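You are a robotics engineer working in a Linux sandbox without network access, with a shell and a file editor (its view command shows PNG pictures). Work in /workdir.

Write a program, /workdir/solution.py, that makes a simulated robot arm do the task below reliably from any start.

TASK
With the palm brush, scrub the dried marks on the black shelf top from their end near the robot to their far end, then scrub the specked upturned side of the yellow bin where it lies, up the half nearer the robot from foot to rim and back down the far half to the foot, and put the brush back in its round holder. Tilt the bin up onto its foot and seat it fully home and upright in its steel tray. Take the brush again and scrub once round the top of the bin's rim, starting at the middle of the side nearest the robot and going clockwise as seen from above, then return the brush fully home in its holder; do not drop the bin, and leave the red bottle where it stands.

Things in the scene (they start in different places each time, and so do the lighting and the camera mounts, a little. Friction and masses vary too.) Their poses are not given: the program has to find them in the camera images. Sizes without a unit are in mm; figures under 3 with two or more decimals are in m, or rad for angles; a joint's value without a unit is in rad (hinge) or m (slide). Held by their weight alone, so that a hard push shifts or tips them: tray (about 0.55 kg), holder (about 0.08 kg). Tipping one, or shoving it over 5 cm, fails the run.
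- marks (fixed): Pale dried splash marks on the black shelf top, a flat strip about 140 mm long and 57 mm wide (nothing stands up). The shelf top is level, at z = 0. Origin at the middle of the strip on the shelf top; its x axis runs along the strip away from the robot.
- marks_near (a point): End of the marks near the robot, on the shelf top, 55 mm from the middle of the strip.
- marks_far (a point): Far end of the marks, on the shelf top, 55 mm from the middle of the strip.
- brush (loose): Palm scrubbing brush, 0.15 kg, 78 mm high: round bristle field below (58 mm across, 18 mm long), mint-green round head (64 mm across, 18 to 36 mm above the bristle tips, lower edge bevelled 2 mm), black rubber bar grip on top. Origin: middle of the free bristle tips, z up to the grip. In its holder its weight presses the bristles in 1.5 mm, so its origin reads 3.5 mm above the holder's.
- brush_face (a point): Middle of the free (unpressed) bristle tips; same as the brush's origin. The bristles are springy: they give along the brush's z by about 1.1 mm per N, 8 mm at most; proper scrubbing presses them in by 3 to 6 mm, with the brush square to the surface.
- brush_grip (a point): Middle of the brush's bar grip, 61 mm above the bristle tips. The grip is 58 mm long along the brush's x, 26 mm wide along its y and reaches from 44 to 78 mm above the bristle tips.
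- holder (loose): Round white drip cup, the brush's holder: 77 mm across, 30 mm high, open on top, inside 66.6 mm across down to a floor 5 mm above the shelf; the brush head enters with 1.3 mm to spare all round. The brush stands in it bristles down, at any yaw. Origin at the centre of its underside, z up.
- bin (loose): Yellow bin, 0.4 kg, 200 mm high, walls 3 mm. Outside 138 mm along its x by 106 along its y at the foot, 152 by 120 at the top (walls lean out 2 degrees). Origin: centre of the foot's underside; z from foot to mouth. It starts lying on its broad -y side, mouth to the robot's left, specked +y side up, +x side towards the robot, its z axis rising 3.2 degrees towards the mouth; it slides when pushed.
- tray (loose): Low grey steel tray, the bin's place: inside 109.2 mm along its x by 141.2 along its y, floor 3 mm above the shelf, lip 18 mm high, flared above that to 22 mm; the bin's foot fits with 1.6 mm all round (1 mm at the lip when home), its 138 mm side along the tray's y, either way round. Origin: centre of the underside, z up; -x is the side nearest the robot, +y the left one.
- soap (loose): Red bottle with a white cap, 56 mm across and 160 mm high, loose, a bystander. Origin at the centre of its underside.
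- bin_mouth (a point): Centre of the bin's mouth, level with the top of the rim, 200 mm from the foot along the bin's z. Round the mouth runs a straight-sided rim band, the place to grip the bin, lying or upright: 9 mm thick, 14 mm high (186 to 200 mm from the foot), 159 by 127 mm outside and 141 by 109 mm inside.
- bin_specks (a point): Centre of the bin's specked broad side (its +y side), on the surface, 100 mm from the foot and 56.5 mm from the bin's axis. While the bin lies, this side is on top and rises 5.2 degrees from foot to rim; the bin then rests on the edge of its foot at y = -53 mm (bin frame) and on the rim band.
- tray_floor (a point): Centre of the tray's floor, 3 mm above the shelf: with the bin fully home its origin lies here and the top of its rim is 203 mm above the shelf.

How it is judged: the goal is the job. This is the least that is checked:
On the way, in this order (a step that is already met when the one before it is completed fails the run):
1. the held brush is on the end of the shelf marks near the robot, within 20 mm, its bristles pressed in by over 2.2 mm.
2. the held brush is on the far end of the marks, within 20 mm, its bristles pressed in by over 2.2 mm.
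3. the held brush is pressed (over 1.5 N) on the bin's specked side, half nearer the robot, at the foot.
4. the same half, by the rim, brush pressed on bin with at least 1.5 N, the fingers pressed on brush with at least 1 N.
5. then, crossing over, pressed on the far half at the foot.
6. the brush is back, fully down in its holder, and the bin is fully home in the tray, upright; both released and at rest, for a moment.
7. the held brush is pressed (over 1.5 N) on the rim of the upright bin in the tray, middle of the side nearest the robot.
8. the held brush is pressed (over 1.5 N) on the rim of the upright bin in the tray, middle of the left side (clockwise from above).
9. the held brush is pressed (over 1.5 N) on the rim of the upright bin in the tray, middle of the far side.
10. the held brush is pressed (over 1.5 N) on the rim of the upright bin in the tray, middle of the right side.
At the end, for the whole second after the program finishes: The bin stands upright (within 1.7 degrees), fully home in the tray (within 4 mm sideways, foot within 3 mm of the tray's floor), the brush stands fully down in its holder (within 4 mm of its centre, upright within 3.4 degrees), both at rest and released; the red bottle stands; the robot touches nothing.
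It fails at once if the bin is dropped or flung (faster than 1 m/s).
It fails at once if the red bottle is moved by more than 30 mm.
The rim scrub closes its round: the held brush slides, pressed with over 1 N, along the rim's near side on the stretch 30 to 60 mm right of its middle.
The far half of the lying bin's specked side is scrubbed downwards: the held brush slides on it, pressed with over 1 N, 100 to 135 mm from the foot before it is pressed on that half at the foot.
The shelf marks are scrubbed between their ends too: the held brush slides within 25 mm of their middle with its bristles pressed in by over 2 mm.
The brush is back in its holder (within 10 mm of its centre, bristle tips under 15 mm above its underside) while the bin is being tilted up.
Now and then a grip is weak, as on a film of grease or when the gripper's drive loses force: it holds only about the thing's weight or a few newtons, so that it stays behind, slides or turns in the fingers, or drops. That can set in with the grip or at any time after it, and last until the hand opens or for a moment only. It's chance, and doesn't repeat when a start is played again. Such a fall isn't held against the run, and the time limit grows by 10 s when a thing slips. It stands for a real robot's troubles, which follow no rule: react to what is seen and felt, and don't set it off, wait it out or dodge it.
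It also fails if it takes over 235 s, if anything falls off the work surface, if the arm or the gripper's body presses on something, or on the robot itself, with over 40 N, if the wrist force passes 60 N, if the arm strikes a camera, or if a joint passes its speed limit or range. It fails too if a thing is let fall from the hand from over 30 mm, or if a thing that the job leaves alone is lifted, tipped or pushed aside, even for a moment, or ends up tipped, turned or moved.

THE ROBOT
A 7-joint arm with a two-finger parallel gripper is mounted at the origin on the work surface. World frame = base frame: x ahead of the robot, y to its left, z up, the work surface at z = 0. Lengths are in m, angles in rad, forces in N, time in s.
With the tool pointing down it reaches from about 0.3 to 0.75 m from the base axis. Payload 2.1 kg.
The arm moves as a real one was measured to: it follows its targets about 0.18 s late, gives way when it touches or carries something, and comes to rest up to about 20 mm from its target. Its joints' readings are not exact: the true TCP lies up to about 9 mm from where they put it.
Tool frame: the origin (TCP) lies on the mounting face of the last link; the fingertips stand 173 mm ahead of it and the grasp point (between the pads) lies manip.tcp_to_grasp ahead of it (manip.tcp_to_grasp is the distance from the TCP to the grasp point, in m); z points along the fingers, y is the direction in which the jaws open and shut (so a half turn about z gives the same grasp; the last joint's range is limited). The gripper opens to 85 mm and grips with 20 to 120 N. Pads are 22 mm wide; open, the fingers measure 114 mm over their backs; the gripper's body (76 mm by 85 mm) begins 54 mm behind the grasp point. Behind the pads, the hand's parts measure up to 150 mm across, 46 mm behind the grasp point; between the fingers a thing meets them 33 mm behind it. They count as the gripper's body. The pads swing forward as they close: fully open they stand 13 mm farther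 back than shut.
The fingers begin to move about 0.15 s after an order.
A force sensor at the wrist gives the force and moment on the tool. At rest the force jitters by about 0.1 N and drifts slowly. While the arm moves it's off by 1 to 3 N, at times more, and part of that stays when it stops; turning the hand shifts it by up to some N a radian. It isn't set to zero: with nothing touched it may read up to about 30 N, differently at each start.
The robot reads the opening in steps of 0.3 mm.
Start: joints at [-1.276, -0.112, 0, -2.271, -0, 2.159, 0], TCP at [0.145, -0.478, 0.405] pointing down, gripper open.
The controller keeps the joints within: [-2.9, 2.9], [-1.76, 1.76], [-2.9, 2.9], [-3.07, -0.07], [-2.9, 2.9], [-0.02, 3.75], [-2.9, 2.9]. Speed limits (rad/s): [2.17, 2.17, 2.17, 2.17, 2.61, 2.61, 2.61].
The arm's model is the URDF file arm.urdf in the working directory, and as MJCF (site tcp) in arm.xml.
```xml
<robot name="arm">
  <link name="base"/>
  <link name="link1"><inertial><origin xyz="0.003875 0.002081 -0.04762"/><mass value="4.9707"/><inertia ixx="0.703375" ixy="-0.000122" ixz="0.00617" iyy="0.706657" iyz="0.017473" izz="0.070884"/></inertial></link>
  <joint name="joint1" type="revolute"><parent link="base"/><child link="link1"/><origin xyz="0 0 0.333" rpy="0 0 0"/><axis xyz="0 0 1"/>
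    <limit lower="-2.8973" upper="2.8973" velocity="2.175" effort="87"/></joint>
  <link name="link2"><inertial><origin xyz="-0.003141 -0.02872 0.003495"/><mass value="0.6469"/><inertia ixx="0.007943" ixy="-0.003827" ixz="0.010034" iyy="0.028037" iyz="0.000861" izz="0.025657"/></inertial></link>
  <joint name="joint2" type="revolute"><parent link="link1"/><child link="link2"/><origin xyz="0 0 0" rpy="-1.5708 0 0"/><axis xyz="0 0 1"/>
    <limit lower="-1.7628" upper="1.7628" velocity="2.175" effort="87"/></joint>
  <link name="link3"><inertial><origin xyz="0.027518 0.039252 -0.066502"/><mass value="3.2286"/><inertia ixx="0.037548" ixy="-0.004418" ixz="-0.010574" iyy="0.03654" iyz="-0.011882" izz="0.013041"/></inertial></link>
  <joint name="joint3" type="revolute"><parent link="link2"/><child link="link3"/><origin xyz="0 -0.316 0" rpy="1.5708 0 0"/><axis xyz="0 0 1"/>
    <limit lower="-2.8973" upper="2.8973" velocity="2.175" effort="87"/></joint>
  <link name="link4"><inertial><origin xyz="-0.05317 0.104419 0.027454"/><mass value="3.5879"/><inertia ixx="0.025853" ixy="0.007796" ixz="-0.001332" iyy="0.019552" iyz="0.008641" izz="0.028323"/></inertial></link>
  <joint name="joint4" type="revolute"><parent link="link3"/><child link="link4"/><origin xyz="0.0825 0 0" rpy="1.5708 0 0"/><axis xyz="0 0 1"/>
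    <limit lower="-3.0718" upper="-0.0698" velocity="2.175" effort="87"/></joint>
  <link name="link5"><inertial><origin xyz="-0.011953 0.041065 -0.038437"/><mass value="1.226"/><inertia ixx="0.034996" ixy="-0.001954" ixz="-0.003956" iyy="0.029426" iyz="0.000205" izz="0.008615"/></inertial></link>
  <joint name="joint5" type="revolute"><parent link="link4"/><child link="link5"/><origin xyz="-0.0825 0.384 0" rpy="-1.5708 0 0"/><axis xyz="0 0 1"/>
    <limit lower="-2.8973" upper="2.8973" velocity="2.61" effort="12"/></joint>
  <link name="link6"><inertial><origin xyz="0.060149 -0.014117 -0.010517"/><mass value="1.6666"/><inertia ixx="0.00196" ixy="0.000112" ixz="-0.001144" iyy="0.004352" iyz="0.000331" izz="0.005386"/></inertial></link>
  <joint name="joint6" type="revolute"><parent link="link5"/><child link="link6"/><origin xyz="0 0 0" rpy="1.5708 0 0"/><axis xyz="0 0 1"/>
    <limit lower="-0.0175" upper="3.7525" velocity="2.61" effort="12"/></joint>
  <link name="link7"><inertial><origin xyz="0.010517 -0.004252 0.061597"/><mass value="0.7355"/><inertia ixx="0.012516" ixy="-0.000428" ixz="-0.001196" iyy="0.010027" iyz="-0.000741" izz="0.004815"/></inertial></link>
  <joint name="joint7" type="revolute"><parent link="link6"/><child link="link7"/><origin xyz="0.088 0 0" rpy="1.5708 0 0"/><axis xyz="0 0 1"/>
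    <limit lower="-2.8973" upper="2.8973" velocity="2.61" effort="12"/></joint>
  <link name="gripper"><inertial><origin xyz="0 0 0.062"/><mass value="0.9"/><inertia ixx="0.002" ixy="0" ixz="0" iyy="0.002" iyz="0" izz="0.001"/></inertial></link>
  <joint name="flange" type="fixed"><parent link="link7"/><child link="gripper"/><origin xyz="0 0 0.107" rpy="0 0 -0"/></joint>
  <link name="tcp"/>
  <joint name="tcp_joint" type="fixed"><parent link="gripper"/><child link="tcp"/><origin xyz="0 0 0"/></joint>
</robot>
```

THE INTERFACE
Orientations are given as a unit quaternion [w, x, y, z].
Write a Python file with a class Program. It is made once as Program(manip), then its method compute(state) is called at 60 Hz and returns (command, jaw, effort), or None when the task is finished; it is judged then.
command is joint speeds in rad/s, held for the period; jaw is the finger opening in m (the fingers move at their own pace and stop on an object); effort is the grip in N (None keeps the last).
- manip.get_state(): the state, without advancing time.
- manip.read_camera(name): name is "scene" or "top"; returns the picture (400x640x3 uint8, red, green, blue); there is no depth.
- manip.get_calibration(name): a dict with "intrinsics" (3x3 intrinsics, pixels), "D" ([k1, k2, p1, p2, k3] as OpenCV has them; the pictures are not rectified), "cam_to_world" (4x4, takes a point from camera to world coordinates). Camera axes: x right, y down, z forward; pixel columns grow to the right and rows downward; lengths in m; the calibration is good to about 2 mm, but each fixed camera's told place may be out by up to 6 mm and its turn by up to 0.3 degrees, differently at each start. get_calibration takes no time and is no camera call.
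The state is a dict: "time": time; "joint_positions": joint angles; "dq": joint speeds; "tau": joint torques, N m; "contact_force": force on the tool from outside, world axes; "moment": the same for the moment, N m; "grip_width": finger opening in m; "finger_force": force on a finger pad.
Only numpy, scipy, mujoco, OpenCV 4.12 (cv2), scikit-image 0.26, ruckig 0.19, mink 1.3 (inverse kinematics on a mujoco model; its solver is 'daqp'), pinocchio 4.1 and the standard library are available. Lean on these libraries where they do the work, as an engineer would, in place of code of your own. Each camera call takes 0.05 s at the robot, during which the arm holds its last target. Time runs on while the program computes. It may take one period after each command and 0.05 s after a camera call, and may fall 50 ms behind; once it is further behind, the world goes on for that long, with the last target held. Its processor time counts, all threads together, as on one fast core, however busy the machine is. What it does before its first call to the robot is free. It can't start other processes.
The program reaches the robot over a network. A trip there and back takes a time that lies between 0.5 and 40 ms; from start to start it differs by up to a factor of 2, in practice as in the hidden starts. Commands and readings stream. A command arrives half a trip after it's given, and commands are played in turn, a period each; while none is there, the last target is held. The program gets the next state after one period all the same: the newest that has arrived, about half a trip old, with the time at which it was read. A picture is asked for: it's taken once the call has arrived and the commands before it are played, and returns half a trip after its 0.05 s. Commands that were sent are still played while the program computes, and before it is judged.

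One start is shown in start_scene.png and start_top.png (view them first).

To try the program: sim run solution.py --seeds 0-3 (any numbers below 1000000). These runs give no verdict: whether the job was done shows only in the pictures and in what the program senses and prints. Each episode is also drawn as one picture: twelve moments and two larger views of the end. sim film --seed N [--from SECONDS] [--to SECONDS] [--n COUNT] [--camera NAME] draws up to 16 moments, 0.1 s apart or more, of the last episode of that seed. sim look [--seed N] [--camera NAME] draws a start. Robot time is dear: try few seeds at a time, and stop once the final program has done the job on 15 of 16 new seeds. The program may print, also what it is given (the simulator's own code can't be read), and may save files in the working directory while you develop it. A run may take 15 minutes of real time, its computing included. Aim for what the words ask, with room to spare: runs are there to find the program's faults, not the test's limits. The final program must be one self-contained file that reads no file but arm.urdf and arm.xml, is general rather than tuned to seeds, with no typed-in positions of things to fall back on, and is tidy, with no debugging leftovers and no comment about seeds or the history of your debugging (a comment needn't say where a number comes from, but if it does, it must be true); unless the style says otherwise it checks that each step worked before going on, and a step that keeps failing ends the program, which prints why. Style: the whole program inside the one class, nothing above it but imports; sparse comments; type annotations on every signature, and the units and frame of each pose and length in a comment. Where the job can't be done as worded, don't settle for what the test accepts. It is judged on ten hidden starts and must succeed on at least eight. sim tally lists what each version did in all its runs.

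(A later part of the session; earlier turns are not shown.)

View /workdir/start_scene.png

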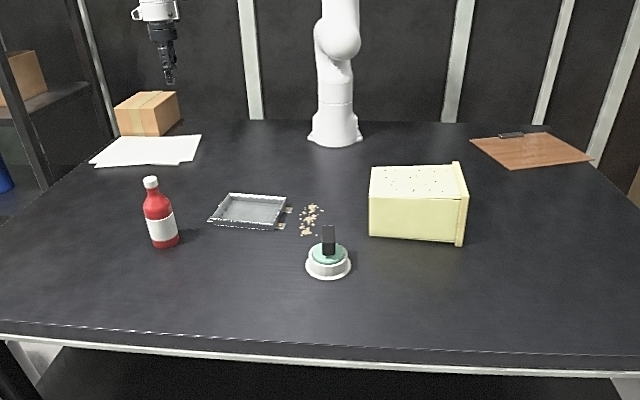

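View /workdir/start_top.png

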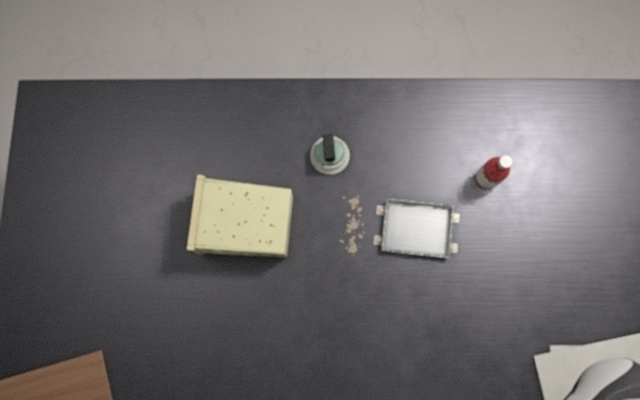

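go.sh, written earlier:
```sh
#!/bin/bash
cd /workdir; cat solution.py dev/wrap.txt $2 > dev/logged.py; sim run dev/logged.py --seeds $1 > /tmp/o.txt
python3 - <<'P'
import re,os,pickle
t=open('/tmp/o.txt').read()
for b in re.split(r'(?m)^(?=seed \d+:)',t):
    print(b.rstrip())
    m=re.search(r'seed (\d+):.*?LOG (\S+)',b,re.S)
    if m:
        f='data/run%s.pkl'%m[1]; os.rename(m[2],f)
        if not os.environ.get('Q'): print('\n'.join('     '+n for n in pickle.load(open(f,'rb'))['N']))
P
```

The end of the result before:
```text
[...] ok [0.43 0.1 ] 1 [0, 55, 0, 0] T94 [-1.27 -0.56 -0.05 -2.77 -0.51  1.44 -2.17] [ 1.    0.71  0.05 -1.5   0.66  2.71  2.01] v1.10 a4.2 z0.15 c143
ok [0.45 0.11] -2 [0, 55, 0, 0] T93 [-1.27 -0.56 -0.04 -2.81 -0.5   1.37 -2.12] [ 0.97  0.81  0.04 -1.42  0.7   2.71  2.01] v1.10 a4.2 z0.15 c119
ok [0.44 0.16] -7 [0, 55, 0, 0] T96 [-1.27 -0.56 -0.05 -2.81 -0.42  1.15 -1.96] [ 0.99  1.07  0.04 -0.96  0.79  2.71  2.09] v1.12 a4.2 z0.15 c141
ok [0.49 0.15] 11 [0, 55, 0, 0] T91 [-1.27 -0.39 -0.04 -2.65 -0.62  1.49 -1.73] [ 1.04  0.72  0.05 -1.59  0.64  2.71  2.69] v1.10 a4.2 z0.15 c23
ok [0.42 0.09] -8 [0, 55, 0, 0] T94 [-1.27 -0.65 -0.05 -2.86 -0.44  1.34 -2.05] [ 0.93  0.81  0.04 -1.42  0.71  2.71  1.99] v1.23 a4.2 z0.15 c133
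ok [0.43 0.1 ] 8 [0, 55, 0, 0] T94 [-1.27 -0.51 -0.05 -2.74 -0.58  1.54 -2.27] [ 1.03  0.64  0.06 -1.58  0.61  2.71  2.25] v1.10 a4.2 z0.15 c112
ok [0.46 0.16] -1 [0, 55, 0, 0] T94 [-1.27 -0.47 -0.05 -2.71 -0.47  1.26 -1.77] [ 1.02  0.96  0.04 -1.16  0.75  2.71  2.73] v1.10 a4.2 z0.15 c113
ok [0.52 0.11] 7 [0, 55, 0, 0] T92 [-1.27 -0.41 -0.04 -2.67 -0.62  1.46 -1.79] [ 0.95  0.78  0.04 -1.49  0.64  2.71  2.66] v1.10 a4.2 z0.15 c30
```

```bash
cd /workdir; python3 - <<'E'
s=open('solution.py').read()
s=s.replace("options.sort(key=lambda grip: round(np.linalg.norm((lying @ grip)[:2, 3]), 2))","options.sort(key=lambda grip: (round(np.linalg.norm((lying @ grip)[:2, 3]), 3), abs(self.seed(lying @ grip)[6]) > np.pi / 2))")
open('solution.py','w').write(s)
E
cd dev; OMP_NUM_THREADS=1 python3 dry.py 2 6; time ./go.sh 1-4
```

```text
ok [0.44 0.15] -2 [0, 55, 0, 0] T93 [-1.27 -0.53 -0.04 -2.77 -0.46  1.28 -2.04] [ 1.01  0.92  0.04 -1.23  0.75  2.71  2.09] v1.10 a4.2 z0.15 c94
ok [0.45 0.14] -5 [0, 55, 0, 0] T93 [-1.27 -0.52 -0.04 -2.77 -0.45  1.23 -2.02] [ 0.97  0.98  0.04 -1.12  0.76  2.71  2.06] v1.10 a4.2 z0.15 c95
ok [0.53 0.12] 17 [0, 55, 0, 0] T94 [-1.27 -0.27 -0.04 -2.63 -0.74  1.62 -2.31] [ 0.99  0.67  0.05 -1.52  0.56  2.71  1.94] v1.10 a4.2 z0.15 c14
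ok [0.51 0.12] 15 [0, 55, 0, 0] T93 [-1.27 -0.46 -0.04 -2.72 -0.71  1.6  -2.3 ] [ 1.01  0.62  0.05 -1.62  0.58  2.71  1.97] v1.10 a4.2 z0.15 c12
ok [0.47 0.13] 11 [0, 55, 0, 0] T94 [-1.27 -0.51 -0.05 -2.76 -0.61  1.52 -2.25] [ 1.05  0.66  0.05 -1.69  0.62  2.71  2.02] v1.10 a4.2 z0.15 c61
ok [0.51 0.15] 19 [0, 55, 0, 0] T95 [-1.27 -0.51 -0.05 -2.77 -0.72  1.6  -2.3 ] [ 1.06  0.62  0.05 -1.65  0.57  2.71  2.02] v1.10 a4.2 z0.15 c51

seed 1: stopped at 0.43 s: the program stopped with an error, or used up its computing time (0.43 s)
  peaks (forces smoothed over 0.04 s; joint_speed as a share of its limit): {'wrist_N': 0.07, 'joint_speed': 0.0}
  printed:
    Traceback (most recent call last):
      File "/workdir/dev/logged.py", line 1094, in compute
        s.L.append(dict(st,q=s.q,ref=s.history[0],sent=s.sent.copy(),integral=s.integral.copy(),hand=s.hand(),aim=s.hand(s.history[0]),jaw=s.jaw))
                                                                              ^^^^^^^^^^
    AttributeError: 'Program' object has no attribute 'integral'
seed 2: stopped at 0.42 s: the program stopped with an error, or used up its computing time (0.42 s)
  peaks (forces smoothed over 0.04 s; joint_speed as a share of its limit): {'wrist_N': 0.07, 'joint_speed': 0.0}
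  printed:
    Traceback (most recent call last):
      File "/workdir/dev/logged.py", line 1094, in compute
        s.L.append(dict(st,q=s.q,ref=s.history[0],sent=s.sent.copy(),integral=s.integral.copy(),hand=s.hand(),aim=s.hand(s.history[0]),jaw=s.jaw))
                                                                              ^^^^^^^^^^
    AttributeError: 'Program' object has no attribute 'integral'
seed 3: stopped at 0.41 s: the program stopped with an error, or used up its computing time (0.41 s)
  peaks (forces smoothed over 0.04 s; joint_speed as a share of its limit): {'wrist_N': 0.07, 'joint_speed': 0.0}
  printed:
    Traceback (most recent call last):
      File "/workdir/dev/logged.py", line 1094, in compute
        s.L.append(dict(st,q=s.q,ref=s.history[0],sent=s.sent.copy(),integral=s.integral.copy(),hand=s.hand(),aim=s.hand(s.history[0]),jaw=s.jaw))
                                                                              ^^^^^^^^^^
    AttributeError: 'Program' object has no attribute 'integral'
seed 4: stopped at 0.43 s: the program stopped with an error, or used up its computing time (0.43 s)
  peaks (forces smoothed over 0.04 s; joint_speed as a share of its limit): {'wrist_N': 0.07, 'joint_speed': 0.0}
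  printed:
    Traceback (most recent call last):
      File "/workdir/dev/logged.py", line 1094, in compute
        s.L.append(dict(st,q=s.q,ref=s.history[0],sent=s.sent.copy(),integral=s.integral.copy(),hand=s.hand(),aim=s.hand(s.history[0]),jaw=s.jaw))
                                                                              ^^^^^^^^^^
    AttributeError: 'Program' object has no attribute 'integral'
4 run

real	0m2.681s
user	0m0.050s
sys	0m0.016s
```

```bash
cd /workdir/dev; sed -i 's/integral=s.integral/integral=s.bias/' wrap.txt; time ./go.sh 1-4
```

```text

seed 1: ran (140.1 s, 1.57 s of it while the program computed)
  peaks (forces smoothed over 0.04 s; joint_speed as a share of its limit): {'wrist_N': 13.0, 'joint_speed': 0.51}
  printed:
    Done: the bin is home in its tray and the brush is in its holder.
    LOG data/r_1799216285291339.pkl
     0.0 survey [0.98 1.00 0.89 0.97 1.00 0.98] <437.5 127.7 52.9 yaw 178.1 tilt 86.8> <664.0 49.1 0.0 yaw -3.1 tilt 0.0> <466.6 -193.9 -0.0 yaw -14.5 tilt 0.0> <664.0 49.1 3.5 yaw 12.8 tilt 0.0> <486.0 -45.1 0.0 yaw -0.4 tilt 0.0> [ 59.8 -34.9   0. ]
     0.0 take <664.0 49.1 3.5 yaw 12.8 tilt 0.0>
     8.0 closed [25.3] 58.65
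     12.3 held [-8.6 -3.1 -2.5] 0.95
     12.3 calib [  0.    0.    0.   -1.4   6.6 -17.2  -6.2] [-8.6  4.5  7.5] [-1.3  0.7  1.1  0.2 -0.4  0.   0.1]
     17.3 touch [0.] 2.11
     21.5 scrubbed [ 3.1  4.2  4.5  0.   0.5  0.8 -5.6 -4.4 -4. ]
     21.5 held [-2.2 -0.9 -2.9] 0.91
     28.1 touch [0.5] 1.86
     38.3 scrubbed [ 2.4  3.5  4.1 -0.   0.4  0.8 -4.8 -3.6 -3.1]
     38.3 held [-2.8 -2.3 -3.7] 0.92
     38.3 bin after <435.4 128.4 52.9 yaw 177.4 tilt 86.8> <437.5 127.7 52.9 yaw 178.1 tilt 86.8>
     42.9 held [ 0.1  0.1 -4.8] 0.93
     45.8 lowered [-0.8 -0.3  3.3]
     45.8 seated <663.9 55.3 2.1 yaw -90.1 tilt 0.1>
     57.1 closed [7.5] 97.21
     64.7 stood <430.3 79.9 0.0 yaw 176.5 tilt 0.0> <433.1 78.4 -0.0 yaw 177.4 tilt 0.0> [0.76 0.94]
     71.9 closed [7.5] 97.34
     71.9 held bin [-1.1 -1.  -0.1  3.8 -0.6 -8.9] [0.49 0.86]
     77.0 held bin [ 0.9  5.5 -0.8 44.6  8.3 -5.2] [0.26 0.94]
     78.3 held bin [-0.2  0.1 -0.3 -0.9 -0.3  0.3] [0.42 0.94]
     82.0 lowered [-3.   1.8 11.3]
     82.0 down <469.9 -195.0 2.2 yaw -104.5 tilt 0.5> <466.6 -193.9 -0.0 yaw -104.5 tilt 0.0>
     88.0 bin <467.9 -195.0 2.7 yaw -104.4 tilt 0.1> [0.98 0.96]
     88.0 brush <666.0 55.9 1.9 yaw 90.5 tilt 3.2> 1126.29
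     88.0 stock <467.9 -195.0 2.7 yaw -104.4 tilt 0.1> <466.6 -193.9 -0.0 yaw -14.5 tilt 0.0> [0.48 0.15] <661.6 55.0 -0.0 yaw -4.4 tilt 0.0> <661.6 55.0 3.5 yaw -90.8 tilt 0.0>
     88.0 take <661.6 55.0 3.5 yaw -90.8 tilt 0.0>
     95.1 closed [25.3] 46.66
     97.1 held [-0.6  0.5  1.5] 0.95
     97.1 calib [ 0.   0.   0.  -1.3 -0.2 -1.3  1. ] [-0.8  0.4 -0. ] [-0.1  0.1 -0.   0.5  0.6 -0.2 -0.3]
     105.6 touch [0.1] 1.99
     122.1 scrubbed [ 2.8  3.6  4.4 -0.5  0.2  0.7 -5.1 -3.9 -3.1]
     122.1 held [0.5 0.7 0.1] 0.86
     129.4 held [-0.3 -0.3 -7.9] 0.95
     132.3 lowered [-0.4 -0.2  2.8]
     132.3 seated <661.1 55.2 2.3 yaw -90.1 tilt 0.1>
     137.8 bin <467.7 -195.0 2.6 yaw -104.5 tilt 0.1> [0.99 0.97]
     137.8 brush <662.7 56.2 2.8 yaw 90.0 tilt 2.1> 1142.12
     137.8 stock <467.7 -195.0 2.6 yaw -104.5 tilt 0.1> <466.6 -193.9 -0.0 yaw -14.5 tilt 0.0> [0.48 0.13] <660.2 54.9 -0.0 yaw -3.5 tilt 0.0> <660.2 54.9 3.5 yaw 89.9 tilt 0.0>
seed 2: ran (137.82 s, 1.27 s of it while the program computed)
  peaks (forces smoothed over 0.04 s; joint_speed as a share of its limit): {'wrist_N': 13.66, 'joint_speed': 0.53}
  printed:
    Done: the bin is home in its tray and the brush is in its holder.
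    LOG data/r_1799216287752776.pkl
     0.0 survey [0.97 1.00 1.00 0.99 1.00 0.97] <508.0 142.3 52.9 yaw 176.2 tilt 86.8> <656.4 -3.9 0.0 yaw -12.0 tilt 0.0> <476.7 -203.9 0.0 yaw -9.7 tilt 0.0> <656.4 -3.9 3.5 yaw 95.0 tilt 0.0> <483.2 -14.3 0.0 yaw -7.3 tilt 0.0> [ 59.2 -34.1   0. ]
     0.0 take <656.4 -3.9 3.5 yaw 95.0 tilt 0.0>
     8.0 closed [25.3] 58.65
     10.6 held [-5.5  0.9 16.5] 0.90
     10.6 calib [  0.    0.    0.   -5.4   0.1 -11.    1.7] [-5.4  0.4 -0.3] [-0.8  0.1 -0.  -0.   0.6  0.1 -0.3]
     15.5 touch [-0.1] 2.57
     19.7 scrubbed [ 3.2  4.1  4.4 -0.   0.2  0.4 -5.3 -4.7 -4.4]
     19.7 held [-2.2 -1.  13.2] 0.97
     26.2 touch [0.4] 2.25
     36.5 scrubbed [ 2.9  3.5  4.   0.   0.5  0.7 -4.4 -3.6 -3.2]
     36.5 held [ -0.2  -3.8 -13.3] 0.92
     36.5 bin after <507.6 142.5 52.9 yaw 176.1 tilt 86.8> <508.0 142.3 52.9 yaw 176.2 tilt 86.8>
     41.1 held [ 0.4 -0.1 11.5] 0.95
     44.0 lowered [-0.3 -0.2  2.6]
     44.0 seated <652.1 -4.3 2.6 yaw -90.1 tilt 0.1>
     55.3 closed [7.5] 97.46
     62.8 stood <504.1 95.3 -0.0 yaw 175.1 tilt 0.0> <504.2 92.6 -0.0 yaw 176.1 tilt 0.0> [0.75 0.94]
     69.9 closed [7.5] 97.40
     69.9 held bin [ -0.8   2.4  -0.2   2.3  -4.5 -10.6] [0.46 0.88]
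     74.9 held bin [ 4.8  8.8 -1.1 43.1  9.1 -3.1] [0.35 0.92]
     76.1 held bin [-0.4  0.1 -0.1  0.5 -2.7 -2.8] [0.39 0.93]
     79.9 lowered [-2.5  1.  11.3]
     79.9 down <479.8 -205.3 1.7 yaw -99.7 tilt 0.5> <476.7 -203.9 0.0 yaw -99.7 tilt 0.0>
     86.0 bin <479.4 -204.7 2.7 yaw -99.7 tilt 0.5> [1.00 0.96]
     86.0 brush <655.1 -2.6 5.3 yaw 91.3 tilt 5.9> 709.78
     86.0 stock <479.4 -204.7 2.7 yaw -99.7 tilt 0.5> <476.7 -203.9 0.0 yaw -9.7 tilt 0.0> [0.50 0.50] <651.3 -4.3 0.0 yaw -12.1 tilt 0.0> <651.3 -4.3 3.5 yaw 90.6 tilt 0.0>
     86.0 take <651.3 -4.3 3.5 yaw 90.6 tilt 0.0>
     92.9 closed [25.3] 58.71
     95.2 held [-0.5 -0.1 11.1] 0.92
     95.2 calib [ 0.   0.   0.  -0.6 -0.2 -1.1 -0.2] [-0.6 -0.1  0. ] [-0.1 -0.   0.   0.   0.1 -0.  -0. ]
     103.7 touch [0.8] 2.63
     120.3 scrubbed [ 2.9  3.6  4.3 -0.4  0.2  0.5 -4.7 -4.  -3.4]
     120.3 held [ 8.   3.7 10.3] 0.91
     127.3 held [ 0.1  0.6 20.5] 0.92
     130.2 lowered [-0.9  0.6  2.5]
     130.2 seated <651.6 -4.6 2.6 yaw -90.1 tilt 0.1>
     135.6 bin <477.6 -205.1 2.1 yaw -100.0 tilt 0.2> [0.94 0.95]
     135.6 brush <655.1 -2.6 6.0 yaw 91.8 tilt 6.5> 716.95
     135.6 stock <477.6 -205.1 2.1 yaw -100.0 tilt 0.2> <476.7 -203.9 0.0 yaw -9.7 tilt 0.0> [0.50 0.53] <651.0 -4.4 0.0 yaw -10.7 tilt 0.0> <651.0 -4.4 3.5 yaw 90.7 tilt 0.0>
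seed 3: ran (139.6 s, 1.42 s of it while the program computed)
  peaks (forces smoothed over 0.04 s; joint_speed as a share of its limit): {'wrist_N': 13.07, 'joint_speed': 0.51}
  printed:
    Done: the bin is home in its tray and the brush is in its holder.
    LOG data/r_1799216288342299.pkl
     0.0 survey [0.96 1.00 0.96 1.00 1.00 0.92] <451.8 139.3 52.9 yaw 179.1 tilt 86.8> <647.3 -10.5 -0.0 yaw -5.0 tilt 0.0> <474.9 -212.9 0.0 yaw -1.4 tilt 0.0> <647.3 -10.5 3.5 yaw 141.9 tilt 0.0> <493.0 -43.6 0.0 yaw -0.5 tilt 0.0> [ 58.4 -32.7   0. ]
     0.0 take <647.3 -10.5 3.5 yaw 141.9 tilt 0.0>
     7.9 closed [25.3] 58.67
     11.6 held [-7.8 -4.3 -8.6] 0.95
     11.6 calib [  0.    0.    0.   -0.5  -0.7 -15.5  -8.7] [-7.7  4.4  8.7] [-1.1  0.7  1.3 -0.3 -0.2  0.2  0.1]
     16.4 touch [-0.1] 2.72
     20.7 scrubbed [ 3.7  4.2  4.5  0.   0.5  0.8 -5.4 -4.6 -4.1]
     20.7 held [-2.1 -1.8  0.4] 0.94
     27.4 touch [-0.2] 2.22
     37.7 scrubbed [ 2.7  3.5  4.3 -0.1  0.5  0.9 -4.6 -3.5 -3. ]
     37.7 held [ -2.5  -3.7 -37.4] 0.94
     37.7 bin after <451.5 139.3 52.9 yaw 178.9 tilt 86.8> <451.8 139.3 52.9 yaw 179.1 tilt 86.8>
     42.4 held [-0.2  0.  -9. ] 0.95
     45.4 lowered [-0.   0.1  2.5]
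     45.4 seated <647.8 -11.3 2.9 yaw -90.0 tilt 0.1>
     56.6 closed [7.9] 97.26
     64.2 stood <447.1 87.2 -0.0 yaw 179.0 tilt 0.0> <450.6 89.3 -0.0 yaw 178.9 tilt 0.0> [0.72 0.95]
     71.3 closed [7.5] 97.40
     71.3 held bin [ -1.3  -3.    0.    3.1 -13.   -7.1] [0.50 0.88]
     76.6 held bin [ 0.4  1.9 -0.6 32.9  9.3 -1. ] [0.61 0.98]
     77.8 held bin [-0.2  0.1  0.1 -2.9  3.3 -2.1] [0.62 0.96]
     81.4 lowered [-2.5  1.7 11.7]
     81.4 down <478.4 -214.5 3.1 yaw -91.3 tilt 0.6> <474.9 -212.9 0.0 yaw -91.4 tilt 0.0>
     87.7 bin <476.6 -214.0 3.4 yaw -91.3 tilt 0.1> [0.99 0.97]
     87.7 brush <650.2 -10.8 5.5 yaw 89.0 tilt 4.2> 704.57
     87.7 stock <476.6 -214.0 3.4 yaw -91.3 tilt 0.1> <474.9 -212.9 0.0 yaw -1.4 tilt 0.0> [0.45 0.56] <647.0 -11.2 -0.0 yaw -7.7 tilt 0.0> <647.0 -11.2 3.5 yaw 89.0 tilt 0.0>
     87.7 take <647.0 -11.2 3.5 yaw 89.0 tilt 0.0>
     94.6 closed [25.3] 58.72
     97.0 held [-0.2  0.2 15.6] 0.95
     97.0 calib [ 0.   0.   0.  -0.3 -0.1 -0.5  0.4] [-0.3  0.1 -0. ] [-0.   0.  -0.   0.1  0.3 -0.  -0.1]
     105.5 touch [-0.2] 1.72
     122.0 scrubbed [ 2.6  3.6  4.3 -0.5  0.3  0.4 -5.3 -3.8 -3.4]
     122.0 held [ 2.9  1.  13. ] 0.94
     129.1 held [  0.2   0.  -10.7] 0.93
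     132.0 lowered [-0.3  0.2  2.5]
     132.0 seated <647.4 -11.4 2.6 yaw -90.1 tilt 0.1>
     137.4 bin <476.5 -214.0 3.3 yaw -91.3 tilt 0.1> [0.99 0.97]
     137.4 brush <650.2 -11.3 5.3 yaw 90.3 tilt 3.9> 698.29
     137.4 stock <476.5 -214.0 3.3 yaw -91.3 tilt 0.1> <474.9 -212.9 0.0 yaw -1.4 tilt 0.0> [0.47 0.54] <647.1 -11.2 -0.0 yaw -9.7 tilt 0.0> <647.1 -11.2 3.5 yaw 90.2 tilt 0.0>
seed 4: ran (139.15 s, 1.6 s of it while the program computed)
  peaks (forces smoothed over 0.04 s; joint_speed as a share of its limit): {'wrist_N': 13.6, 'joint_speed': 0.51}
  printed:
    Done: the bin is home in its tray and the brush is in its holder.
    LOG data/r_1799216289096745.pkl
seed 1 drawn, picture: /workdir/pics/film_40_1.png
seed 2 drawn, picture: /workdir/pics/film_40_2.png
seed 3 drawn, picture: /workdir/pics/film_40_3.png
seed 4 drawn, picture: /workdir/pics/film_40_4.png
4 run
     0.0 survey [1.00 1.00 0.93 0.98 0.97 0.95] <504.3 157.1 52.9 yaw -172.9 tilt 86.8> <682.4 11.6 0.0 yaw 11.6 tilt 0.0> <471.9 -196.0 -0.0 yaw -16.4 tilt 0.0> <682.4 11.6 3.5 yaw 110.9 tilt 0.0> <493.1 -20.6 0.0 yaw -1.5 tilt 0.0> [ 59.7 -32.8   0. ]
     0.0 take <682.4 11.6 3.5 yaw 110.9 tilt 0.0>
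     8.0 closed [25.3] 58.61
     11.1 held [-8.7 -2.6  0.3] 0.92
     11.1 calib [  0.    0.    0.   -7.8  -1.8 -17.3  -5.2] [-8.6 -0.3  2.1] [-1.3 -0.   0.3 -0.  -0.5  0.1  0.3]
     16.0 touch [-0.2] 2.27
     20.2 scrubbed [ 2.7  4.2  4.4 -0.   0.3  0.5 -5.6 -4.5 -4.3]
     20.2 held [-2.4 -1.8 -4.3] 1.00
     26.8 touch [0.4] 2.66
     37.2 scrubbed [ 2.9  3.5  4.4  0.   0.5  0.7 -4.6 -3.6 -3.2]
     37.2 held [-2.  -2.5 18.9] 0.97
     37.2 bin after <504.5 157.2 52.9 yaw -172.8 tilt 86.8> <504.3 157.1 52.9 yaw -172.9 tilt 86.8>
     41.9 held [-0.1 -0.1 -2.3] 0.93
     44.8 lowered [-1.  -0.1  3.5]
     44.8 seated <676.3 9.6 1.9 yaw -90.1 tilt 0.1>
     56.2 closed [7.5] 97.45
     63.6 stood <509.5 111.3 -0.0 yaw -173.8 tilt 0.0> <510.7 107.6 -0.0 yaw -172.8 tilt 0.0> [0.64 0.90]
     70.9 closed [7.5] 97.38
     70.9 held bin [  0.1   2.3  -1.1   5.    5.3 -20.3] [0.57 0.77]
     76.0 held bin [ 3.7  5.8 -0.2 39.6  6.7 15.3] [0.25 0.88]
     77.3 held bin [ -0.3   1.3  -0.   -5.2  -3.6 -11.3] [0.48 0.91]
     81.1 lowered [-2.9  1.5 11.5]
     81.1 down <475.4 -197.4 1.7 yaw -106.3 tilt 0.5> <471.9 -196.0 -0.0 yaw -106.4 tilt 0.0>
     87.0 bin <473.5 -199.2 2.1 yaw -106.2 tilt 0.6> [0.97 0.94]
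     87.0 brush <678.2 9.4 3.0 yaw 91.1 tilt 3.9> 1088.93
     87.0 stock <473.5 -199.2 2.1 yaw -106.2 tilt 0.6> <471.9 -196.0 -0.0 yaw -16.4 tilt 0.0> [0.43 0.41] <674.2 9.0 0.0 yaw 27.8 tilt 0.0> <674.2 9.0 3.5 yaw -90.5 tilt 0.0>
     87.0 take <674.2 9.0 3.5 yaw -90.5 tilt 0.0>
     94.0 closed [25.3] 58.69
     96.0 held [-0.8  0.6 -0.2] 0.95
     96.0 calib [ 0.   0.   0.  -1.9  0.7 -1.5  1.2] [-1.   0.5 -0.1] [-0.1  0.1 -0.   0.9 -0.1 -0.4  0. ]
     104.5 touch [0.6] 2.79
     121.2 scrubbed [ 3.   3.6  4.2 -0.4  0.1  0.4 -4.9 -4.  -3.6]
     121.2 held [ 3.   1.2 22.4] 0.91
     128.5 held [ 0.2 -0.1  2.5] 0.95
     131.4 lowered [-0.5 -0.3  3. ]
     131.4 seated <673.6 9.4 2.2 yaw -90.1 tilt 0.1>
     136.7 bin <473.1 -199.4 2.0 yaw -106.4 tilt 0.7> [0.97 0.92]
     136.7 brush <677.4 8.5 2.2 yaw 89.4 tilt 4.4> 1063.45
     136.7 stock <473.1 -199.4 2.0 yaw -106.4 tilt 0.7> <471.9 -196.0 -0.0 yaw -16.4 tilt 0.0> [0.46 0.38] <672.5 9.0 0.0 yaw 23.2 tilt 0.0> <672.5 9.0 3.5 yaw 89.4 tilt 0.0>

real	2m33.001s
user	0m0.785s
sys	0m0.156s
```

```bash
cd /workdir; python3 - <<'E'
import pickle
L=pickle.load(open('data/run1.pkl','rb'))['L']
print([(round(l['time'],2),round(l['finger_force'],1),round(l['grip_width']*1e3,1)) for l in L if 94<l['time']<96.5][::6])
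s=open('solution.py').read()
s=s.replace('self.state["finger_force"] < 0.6 * self.effort','self.state["finger_force"] < 0.7 * self.effort').replace('self.state["finger_force"] > 0.7 * self.effort','self.state["finger_force"] > 0.85 * self.effort')
s=s.replace('''        if share < 0.5 or np.linalg.norm(x[:2]) > allowed or abs(x[2]) > 0.1:''','''        sight = expected[:3, 3] - self.eyes["scene"][:3, 3]
        across = np.linalg.norm(np.cross((*x[:2], 0), sight)) / np.linalg.norm(sight)
        if share < 0.5 or across > allowed or abs(x[2]) > 0.1:''')
s=s.replace('''"""How far (m, world x and y) the held brush is from where it should be; Trouble if it has slipped."""''','''"""How far (m, world x and y) the held brush is from where it should be.

        It has slipped if it is turned, or is off by more than allowed (m) across the line of sight.
        """''')
s=s.replace('self.look(["scene"]), 0.022)','self.look(["scene"]), 0.018)').replace('self.look(["scene"]), 0.012)','self.look(["scene"]), 0.009)').replace('self.sight_brush(views, 0.004)','self.sight_brush(views, 0.003)')
s=s.replace('''            yield from self.lower(0.05, 0.015, self.WEIGHT["bin"] + 6)
''','''            yield from self.lower(0.04, 0.015, self.WEIGHT["bin"] + 1)
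            if (self.hand() @ self.in_hand)[2, 3] > 0.006:
                yield from self.lower(0.04, 0.012, 6)
''')
open('solution.py','w').write(s)
E
cat > dev/inj.txt <<'E'

_B2=Program
class Program(_B2):
    def __init__(s,m):
        s.plan=list(PLAN); s.t0=None; s.act=None; s.cnt=0; s.left=None; super().__init__(m)
    def note(s,*a):
        super().note(*a)
        if s.plan and s.t0 is None and s.act is None and a[0]==s.plan[0][0]:
            s.cnt+=1
            if s.cnt==s.plan[0][1]: s.t0=s.state['time']+s.plan[0][2]; s.cnt=0
    def compute(s,st):
        t=st['time']
        if s.t0 is not None and t>=s.t0:
            s.act=(s.plan.pop(0)[3],t,st['grip_width'],st['finger_force']); s.t0=None; s.N.append('%.1f INJECT %s'%(t,s.act[0]))
            if s.act[0]=='end': s.dump(); return None
        jaw=None
        if s.act:
            k,t0,w,ff=s.act
            if k=='weak':
                st=dict(st,finger_force=20.)
                if s.jaw>w: s.act=None
            else:
                dur={'drop':.7,'slide':.09}[k]
                if t<t0+dur: jaw=w+(.008 if k=='drop' else .002)
                if t<t0+dur+.45: st=dict(st,finger_force=ff,grip_width=w)
                else: s.act=None
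        r=super().compute(st)
        return r if r is None or jaw is None else (r[0],jaw,r[2])
E
cat > dev/inj.sh <<'E'
#!/bin/bash
cd /workdir; (cat solution.py dev/wrap.txt; echo "PLAN=$2"; cat dev/inj.txt) > dev/inj_$1.py; sim run dev/inj_$1.py --seeds $1 > /tmp/o$1.txt
python3 - $1 > /tmp/i$1.txt <<'P'
import re,os,pickle,sys
b=open('/tmp/o%s.txt'%sys.argv[1]).read();print(b)
m=re.search(r'seed (\d+):.*?LOG (\S+)',b,re.S)
if m:
    f='data/run%s.pkl'%m[1]; os.rename(m[2],f); print('\n'.join('     '+n[:200] for n in pickle.load(open(f,'rb'))['N']))
P
E
chmod +x dev/inj.sh; cd dev
./inj.sh 5 "[('touch',1,2,'weak'),('touch',2,4,'weak'),('closed',2,2.2,'weak'),('closed',2,0.1,'end')]" &
./inj.sh 6 "[('calib',1,1.0,'drop'),('scrubbed',1,2.6,'drop'),('touch',1,.1,'end')]" &
./inj.sh 7 "[('closed',2,1.8,'drop'),('held bin',1,3.0,'drop'),('take',1,.1,'end')]" &
./inj.sh 8 "[('touch',3,4.5,'weak'),('scrubbed',1,2.2,'drop')]" &
wait; cat /tmp/i[5-8].txt
```

```text
[(94.02, 0.0, 30.8), (94.12, 15.1, 25.9), (94.22, 20.3, 25.9), (94.32, 20.7, 25.6), (94.42, 20.7, 25.6), (94.52, 22.0, 25.6), (94.62, 35.7, 25.6), (94.72, 46.6, 25.3), (94.82, 46.7, 25.3), (94.92, 46.7, 25.3), (95.02, 46.7, 25.3), (95.27, 46.7, 25.3), (95.37, 46.7, 25.3), (95.47, 46.8, 25.3), (95.57, 46.8, 25.3), (95.67, 46.8, 25.3), (95.77, 46.8, 25.3), (95.87, 46.8, 25.3), (95.97, 46.8, 25.3), (96.07, 46.8, 25.3), (96.17, 46.8, 25.3), (96.27, 46.8, 25.3), (96.37, 46.8, 25.3), (96.47, 46.8, 25.3)]
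seed 5: ran (141.57 s, 1.59 s of it while the program computed)
  peaks (forces smoothed over 0.04 s; joint_speed as a share of its limit): {'wrist_N': 4.16, 'joint_speed': 0.54}
  printed:
    18.1 s, scrub_marks: the grip on the brush went weak
    53.7 s, scrub_side: the grip on the brush went weak
    111.7 s, seat_bin: the grip on the bin went weak
    LOG data/r_1799216459213373.pkl
seed 5 drawn, picture: /workdir/pics/film_41_5.png
1 run

     0.0 survey [0.98 1.00 0.97 0.98 1.00 0.97] <463.1 129.3 52.9 yaw 173.0 tilt 86.8> <681.1 35.0 0.0 yaw -12.9 tilt 0.0> <476.7 -181.4 -0.0 yaw -4.4 tilt 0.0> <681.1 35.0 3.5 yaw 104.1 tilt 0.0> <477.5 1
     0.0 take <681.1 35.0 3.5 yaw 104.1 tilt 0.0>
     8.0 closed [25.3] 58.57
     11.0 held [-5.7 -0.2 22.7] 0.90
     11.0 calib [  0.    0.    0.   -4.5  -0.7 -11.5  -0.4] [-5.6  2.1  2.5] [-0.8  0.3  0.4 -0.5  0.4  0.3 -0.2]
     16.1 touch [-0.6] 2.44
     18.1 INJECT weak
     18.2 set down <471.2 1.8 -5.2 yaw -89.9 tilt 0.0> [47.1  0.2  0. ] 0.00
     23.5 bin <463.4 129.1 53.3 yaw 173.0 tilt 86.9> [0.98 0.95]
     23.5 brush <473.2 -0.6 -1.2 yaw 90.0 tilt 1.5> 579.14
     23.5 stock <463.4 129.1 53.3 yaw 173.0 tilt 86.9> <476.7 -181.4 0.0 yaw -4.4 tilt 0.0> [0.98 0.98] <677.1 34.4 -0.0 yaw -12.1 tilt 0.0> <472.6 -1.3 -1.5 yaw 90.6 tilt 0.0>
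     23.5 take <472.6 -1.3 -1.5 yaw 90.6 tilt 0.0>
     30.5 closed [25.3] 58.72
     34.0 held [ 1.4  2.9 16.6] 0.90
     34.0 calib [0.  0.  0.  2.9 5.8] [ 1.4  1.5 -1.5] [ 0.2  0.2 -0.2 -0.  -0. ]
     39.0 touch [0.4] 2.35
     43.2 scrubbed [ 3.   4.2  4.8 -0.   0.7  0.9 -5.5 -4.3 -4. ]
     43.2 held [-2.4 -1.9 13.7] 0.97
     49.7 touch [0.] 2.02
     53.7 INJECT weak
     53.8 set down <446.1 281.5 116.3 yaw -89.9 tilt 5.1> [44.6 28.2 11.6] 0.12
     59.0 bin <463.4 129.1 53.3 yaw 173.0 tilt 86.9> [0.98 0.95]
     59.0 brush <446.1 278.4 118.2 yaw 88.6 tilt 8.3> 1129.03
     59.0 stock <463.4 129.1 53.3 yaw 173.0 tilt 86.9> <476.7 -181.4 0.0 yaw -4.4 tilt 0.0> [0.97 0.97] <677.1 34.4 -0.0 yaw -12.3 tilt 0.0> <445.6 276.6 117.7 yaw 88.2 tilt 5.2>
     59.0 take <445.6 276.6 117.7 yaw 88.2 tilt 5.2>
     66.1 closed [25.3] 58.32
     70.5 held [-0.1  5.6 39.4] 0.95
     70.5 calib [ 0.   0.   0.  -0.3 11.3] [-0.1  2.8 -2.8] [-0.   0.4 -0.4  0.  -0. ]
     76.5 touch [-0.2] 2.26
     86.8 scrubbed [ 2.7  3.4  4.2 -0.5  0.5  0.9 -4.5 -3.7 -3.3]
     86.8 held [-1.8 -3.2 31.1] 0.89
     86.8 bin after <463.6 129.2 53.3 yaw 173.0 tilt 86.9> <463.4 129.1 53.3 yaw 173.0 tilt 86.9>
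     91.5 held [-0.4  0.  30. ] 0.88
     94.4 lowered [-0.1  0.1  3. ]
     94.4 seated <677.9 34.5 3.3 yaw -90.1 tilt 0.1>
     105.7 closed [7.9] 97.25
     107.9 INJECT weak
     117.2 bin <460.7 128.7 53.4 yaw 172.3 tilt 86.9> [0.98 0.95]
     117.2 brush <680.0 34.9 4.9 yaw 92.7 tilt 4.7> 675.81
     117.2 stock <460.7 128.7 53.4 yaw 172.3 tilt 86.9> <476.7 -181.3 0.0 yaw -4.4 tilt 0.0> [0.98 0.97] <676.4 33.8 -0.0 yaw -11.1 tilt 0.0> <676.4 33.8 3.5 yaw -88.7 tilt 0.0>
     125.1 closed [7.9] 97.24
     132.6 stood <447.5 74.4 -0.0 yaw 172.5 tilt 0.0> <454.4 78.9 0.0 yaw 172.3 tilt 0.0> [0.74 0.86]
     139.6 closed [7.5] 97.37
     139.6 held bin [ -0.1  -2.5   0.4  -5.    1.  -17.7] [0.29 0.83]
     139.9 INJECT end
seed 6: ran (66.4 s, 1.22 s of it while the program computed)
  peaks (forces smoothed over 0.04 s; joint_speed as a share of its limit): {'wrist_N': 3.94, 'joint_speed': 0.51}
  printed:
    14.0 s, scrub_marks: the brush left the fingers
    25.0 s, weak grip on the brush: gripping again
    44.2 s, scrub_side: the brush left the fingers
    LOG data/r_1799216386580664.pkl
seed 6 drawn, picture: /workdir/pics/film_44_6.png
1 run

     0.0 survey [0.99 1.00 0.90 0.94 0.87 0.94] <430.6 112.6 52.9 yaw -177.2 tilt 86.8> <665.3 -3.3 0.0 yaw -7.3 tilt 0.0> <448.2 -183.8 0.0 yaw -5.4 tilt 0.0> <665.3 -3.3 3.5 yaw 152.0 tilt 0.0> <489.5 -4
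     0.0 take <665.3 -3.3 3.5 yaw 152.0 tilt 0.0>
     8.0 closed [25.3] 58.73
     11.8 held [ -8.3  -7.1 -11.3] 0.95
     11.8 calib [  0.    0.    0.   -0.5  -1.4 -16.7 -14.3] [-8.3  2.1  9. ] [-1.2  0.3  1.4  0.2 -0.8  0.   0.4]
     12.8 INJECT drop
     18.1 bin <430.7 112.5 53.1 yaw -177.4 tilt 86.7> [0.99 0.92]
     18.1 brush <485.3 -39.6 -2.6 yaw 86.6 tilt 0.4> 941.75
     18.1 stock <430.7 112.5 53.1 yaw -177.4 tilt 86.7> <448.1 -183.7 -0.0 yaw -5.5 tilt 0.0> [0.91 0.96] <664.6 -4.5 0.0 yaw -2.4 tilt 0.0> <485.0 -39.6 -1.5 yaw 86.6 tilt 0.0>
     18.1 take <485.0 -39.6 -1.5 yaw 86.6 tilt 0.0>
     25.0 closed [25.6] 18.43
     27.6 closed [25.3] 58.72
     31.1 held [1.3 3.3 0.2] 1.00
     31.1 calib [0.  0.  0.  2.7 6.5] [ 1.3  1.6 -1.6] [ 0.2  0.2 -0.2 -0.  -0. ]
     36.1 touch [-0.4] 2.66
     40.4 scrubbed [ 3.5  4.3  4.6 -0.1  0.4  0.7 -5.3 -4.5 -4.1]
     40.4 held [ -2.2  -1.9 -12.8] 1.00
     43.0 INJECT drop
     48.3 bin <430.8 112.5 53.2 yaw -177.2 tilt 86.8> [0.95 0.93]
     48.3 brush <470.3 37.5 -2.0 yaw 86.9 tilt 0.8> 876.73
     48.3 stock <430.8 112.5 53.2 yaw -177.2 tilt 86.8> <448.1 -183.8 -0.0 yaw -5.5 tilt 0.0> [0.92 0.96] <664.6 -4.5 0.0 yaw -3.8 tilt 0.0> <470.7 37.7 -1.5 yaw 87.0 tilt 0.0>
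     48.3 take <470.7 37.7 -1.5 yaw 87.0 tilt 0.0>
     55.3 closed [25.3] 58.71
     58.8 held [0.  4.6 0.1] 1.00
     58.8 calib [0.  0.  0.  0.  9.1] [ 0.   2.3 -2.3] [ 0.   0.3 -0.3 -0.  -0. ]
     64.9 touch [0.1] 2.28
     65.0 INJECT end
seed 7: ran (131.13 s, 2.56 s of it while the program computed)
  peaks (forces smoothed over 0.04 s; joint_speed as a share of its limit): {'wrist_N': 12.29, 'joint_speed': 0.52}
  printed:
    60.6 s, seat_bin: the bin left the fingers
    80.9 s, seat_bin: the bin did not come up onto its foot
    100.0 s, seat_bin: the brush caught on the holder
    123.2 s, seat_bin: the brush caught on the holder
    Stopped: 4 tries failed, the last in seat_bin: the brush caught on the holder
    LOG data/r_1799216454803841.pkl
seed 7 drawn, picture: /workdir/pics/film_42_7.png
1 run

     0.0 survey [0.99 1.00 0.94 0.99 1.00 0.97] <507.5 148.0 52.9 yaw -163.0 tilt 86.8> <671.2 42.4 0.0 yaw -7.0 tilt 0.0> <463.8 -223.7 0.0 yaw -11.7 tilt 0.0> <671.2 42.4 3.5 yaw 26.1 tilt 0.0> <493.3 -2
     0.0 take <671.2 42.4 3.5 yaw 26.1 tilt 0.0>
     9.3 closed [25.3] 58.68
     12.9 held [-7.9 11.4 16.4] 0.89
     12.9 calib [  0.    0.    0.   -2.5   5.7 -15.7  22.9] [-8.   4.  -7.1] [-1.2  0.6 -1.1  0.8  1.4 -0.3 -0.7]
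     18.0 touch [-0.7] 2.09
     21.9 scrubbed [ 1.9  4.3  4.9 -0.3  0.3  0.9 -5.6 -4.4 -2.3]
     21.9 held [-1.5 -0.4  2.6] 0.94
     28.4 touch [0.1] 1.99
     38.6 scrubbed [ 2.4  3.5  4.  -0.2  0.   0.2 -4.5 -4.  -3.5]
     38.6 held [-2.7 -1.4 -6.2] 0.89
     38.6 bin after <507.5 147.9 52.9 yaw -163.1 tilt 86.8> <507.5 148.0 52.9 yaw -163.0 tilt 86.8>
     43.1 held [ 0.3  0.8 11.5] 0.93
     46.0 lowered [-0.4 -0.1  2.9]
     46.0 seated <669.8 48.1 3.2 yaw -90.0 tilt 0.1>
     57.6 closed [7.9] 97.15
     59.4 INJECT drop
     65.1 bin <535.9 130.1 55.9 yaw -147.9 tilt 87.8> [0.30 0.20]
     65.1 bin search <570.6 73.8 52.5 yaw -147.8 tilt 86.8> [1.00 0.91]
     65.1 brush <672.3 48.6 4.0 yaw 87.0 tilt 4.3> 1093.48
     65.1 stock <570.6 73.8 52.5 yaw -147.8 tilt 86.8> <463.7 -223.7 0.0 yaw -11.8 tilt 0.0> [0.95 0.95] <669.5 47.8 0.0 yaw -8.8 tilt 0.0> <669.5 47.8 3.5 yaw 90.5 tilt 0.0>
     73.1 closed [7.9] 97.15
     80.9 stood <585.0 48.1 -0.0 yaw -151.5 tilt 0.0> <597.2 31.4 -0.0 yaw -147.8 tilt 0.0> [0.11 0.05]
     85.5 bin <586.8 36.4 9.2 yaw -161.7 tilt 4.3> [0.15 0.03]
     85.5 bin search <589.3 76.3 52.9 yaw -138.0 tilt 86.9> [0.99 0.97]
     85.5 brush <724.0 50.2 3.7 yaw 105.0 tilt 0.0> 1061.28
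     85.5 stock <589.3 76.3 52.9 yaw -138.0 tilt 86.9> <463.8 -223.6 0.0 yaw -11.8 tilt 0.0> [0.94 0.96] <669.5 47.8 0.0 yaw -8.8 tilt 0.0> <724.0 50.2 -1.5 yaw -79.1 tilt 0.0>
     85.5 take <724.0 50.2 -1.5 yaw -79.1 tilt 0.0>
     92.8 closed [25.3] 58.58
     95.7 held [-7.1 -0.1 11.4] 0.98
     95.7 calib [  0.    0.    0.  -14.2  -0.2] [-7.1 -0.1  0. ] [-1.1 -0.   0.   0.1  0. ]
     96.7 held [  0.2  -0.1 -23.6] 0.96
     99.1 lowered [-1.1  0.1  4.8]
     99.1 seated <694.0 51.4 19.5 yaw -90.0 tilt 0.1>
     100.2 set down <693.6 51.5 53.6 yaw -90.0 tilt 0.1> [66.4 -3.9  0. ] 0.00
     104.0 lowered [-0.5  0.5  4.8]
     109.5 bin <589.2 76.3 52.8 yaw -138.0 tilt 86.9> [0.99 0.97]
     109.5 brush <679.2 -38.3 -2.0 yaw 91.9 tilt 3.9> 786.25
     109.5 stock <589.2 76.3 52.8 yaw -138.0 tilt 86.9> <463.8 -223.7 0.0 yaw -11.8 tilt 0.0> [0.94 0.95] <693.4 51.4 0.0 yaw -9.9 tilt 0.0> <677.0 -39.2 -1.5 yaw 93.0 tilt 0.0>
     109.5 take <677.0 -39.2 -1.5 yaw 93.0 tilt 0.0>
     116.3 closed [25.3] 58.70
     119.3 held [7.3 1.  1. ] 0.98
     119.3 calib [ 0.   0.   0.  14.5  2. ] [ 7.2  0.5 -0.5] [ 1.1  0.1 -0.1 -0.1 -0. ]
     120.3 held [ -0.3  -0.3 -12.9] 0.84
     122.3 lowered [-0.2  0.2  3.4]
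     122.3 seated <690.2 51.5 27.1 yaw -90.0 tilt 0.1>
     123.4 set down <689.4 51.6 61.9 yaw -90.0 tilt 0.0> [65.9 -3.8  0. ] 0.00
     127.2 lowered [-0.9  0.1  4.4]
seed 8: stopped at 255.01 s: out of time (255.01 s, 2.23 s of it while the program computed)
  peaks (forces smoothed over 0.04 s; joint_speed as a share of its limit): {'wrist_N': 10.23, 'joint_speed': 0.51}
  printed:
    101.6 s, seat_bin: the bin is not home in its tray
    137.4 s, seat_bin: the bin is not home in its tray
    172.6 s, seat_bin: the bin is not home in its tray
    226.8 s, scrub_rim: the grip on the brush went weak
seed 8 drawn, picture: /workdir/pics/film_43_8.png
1 run
```

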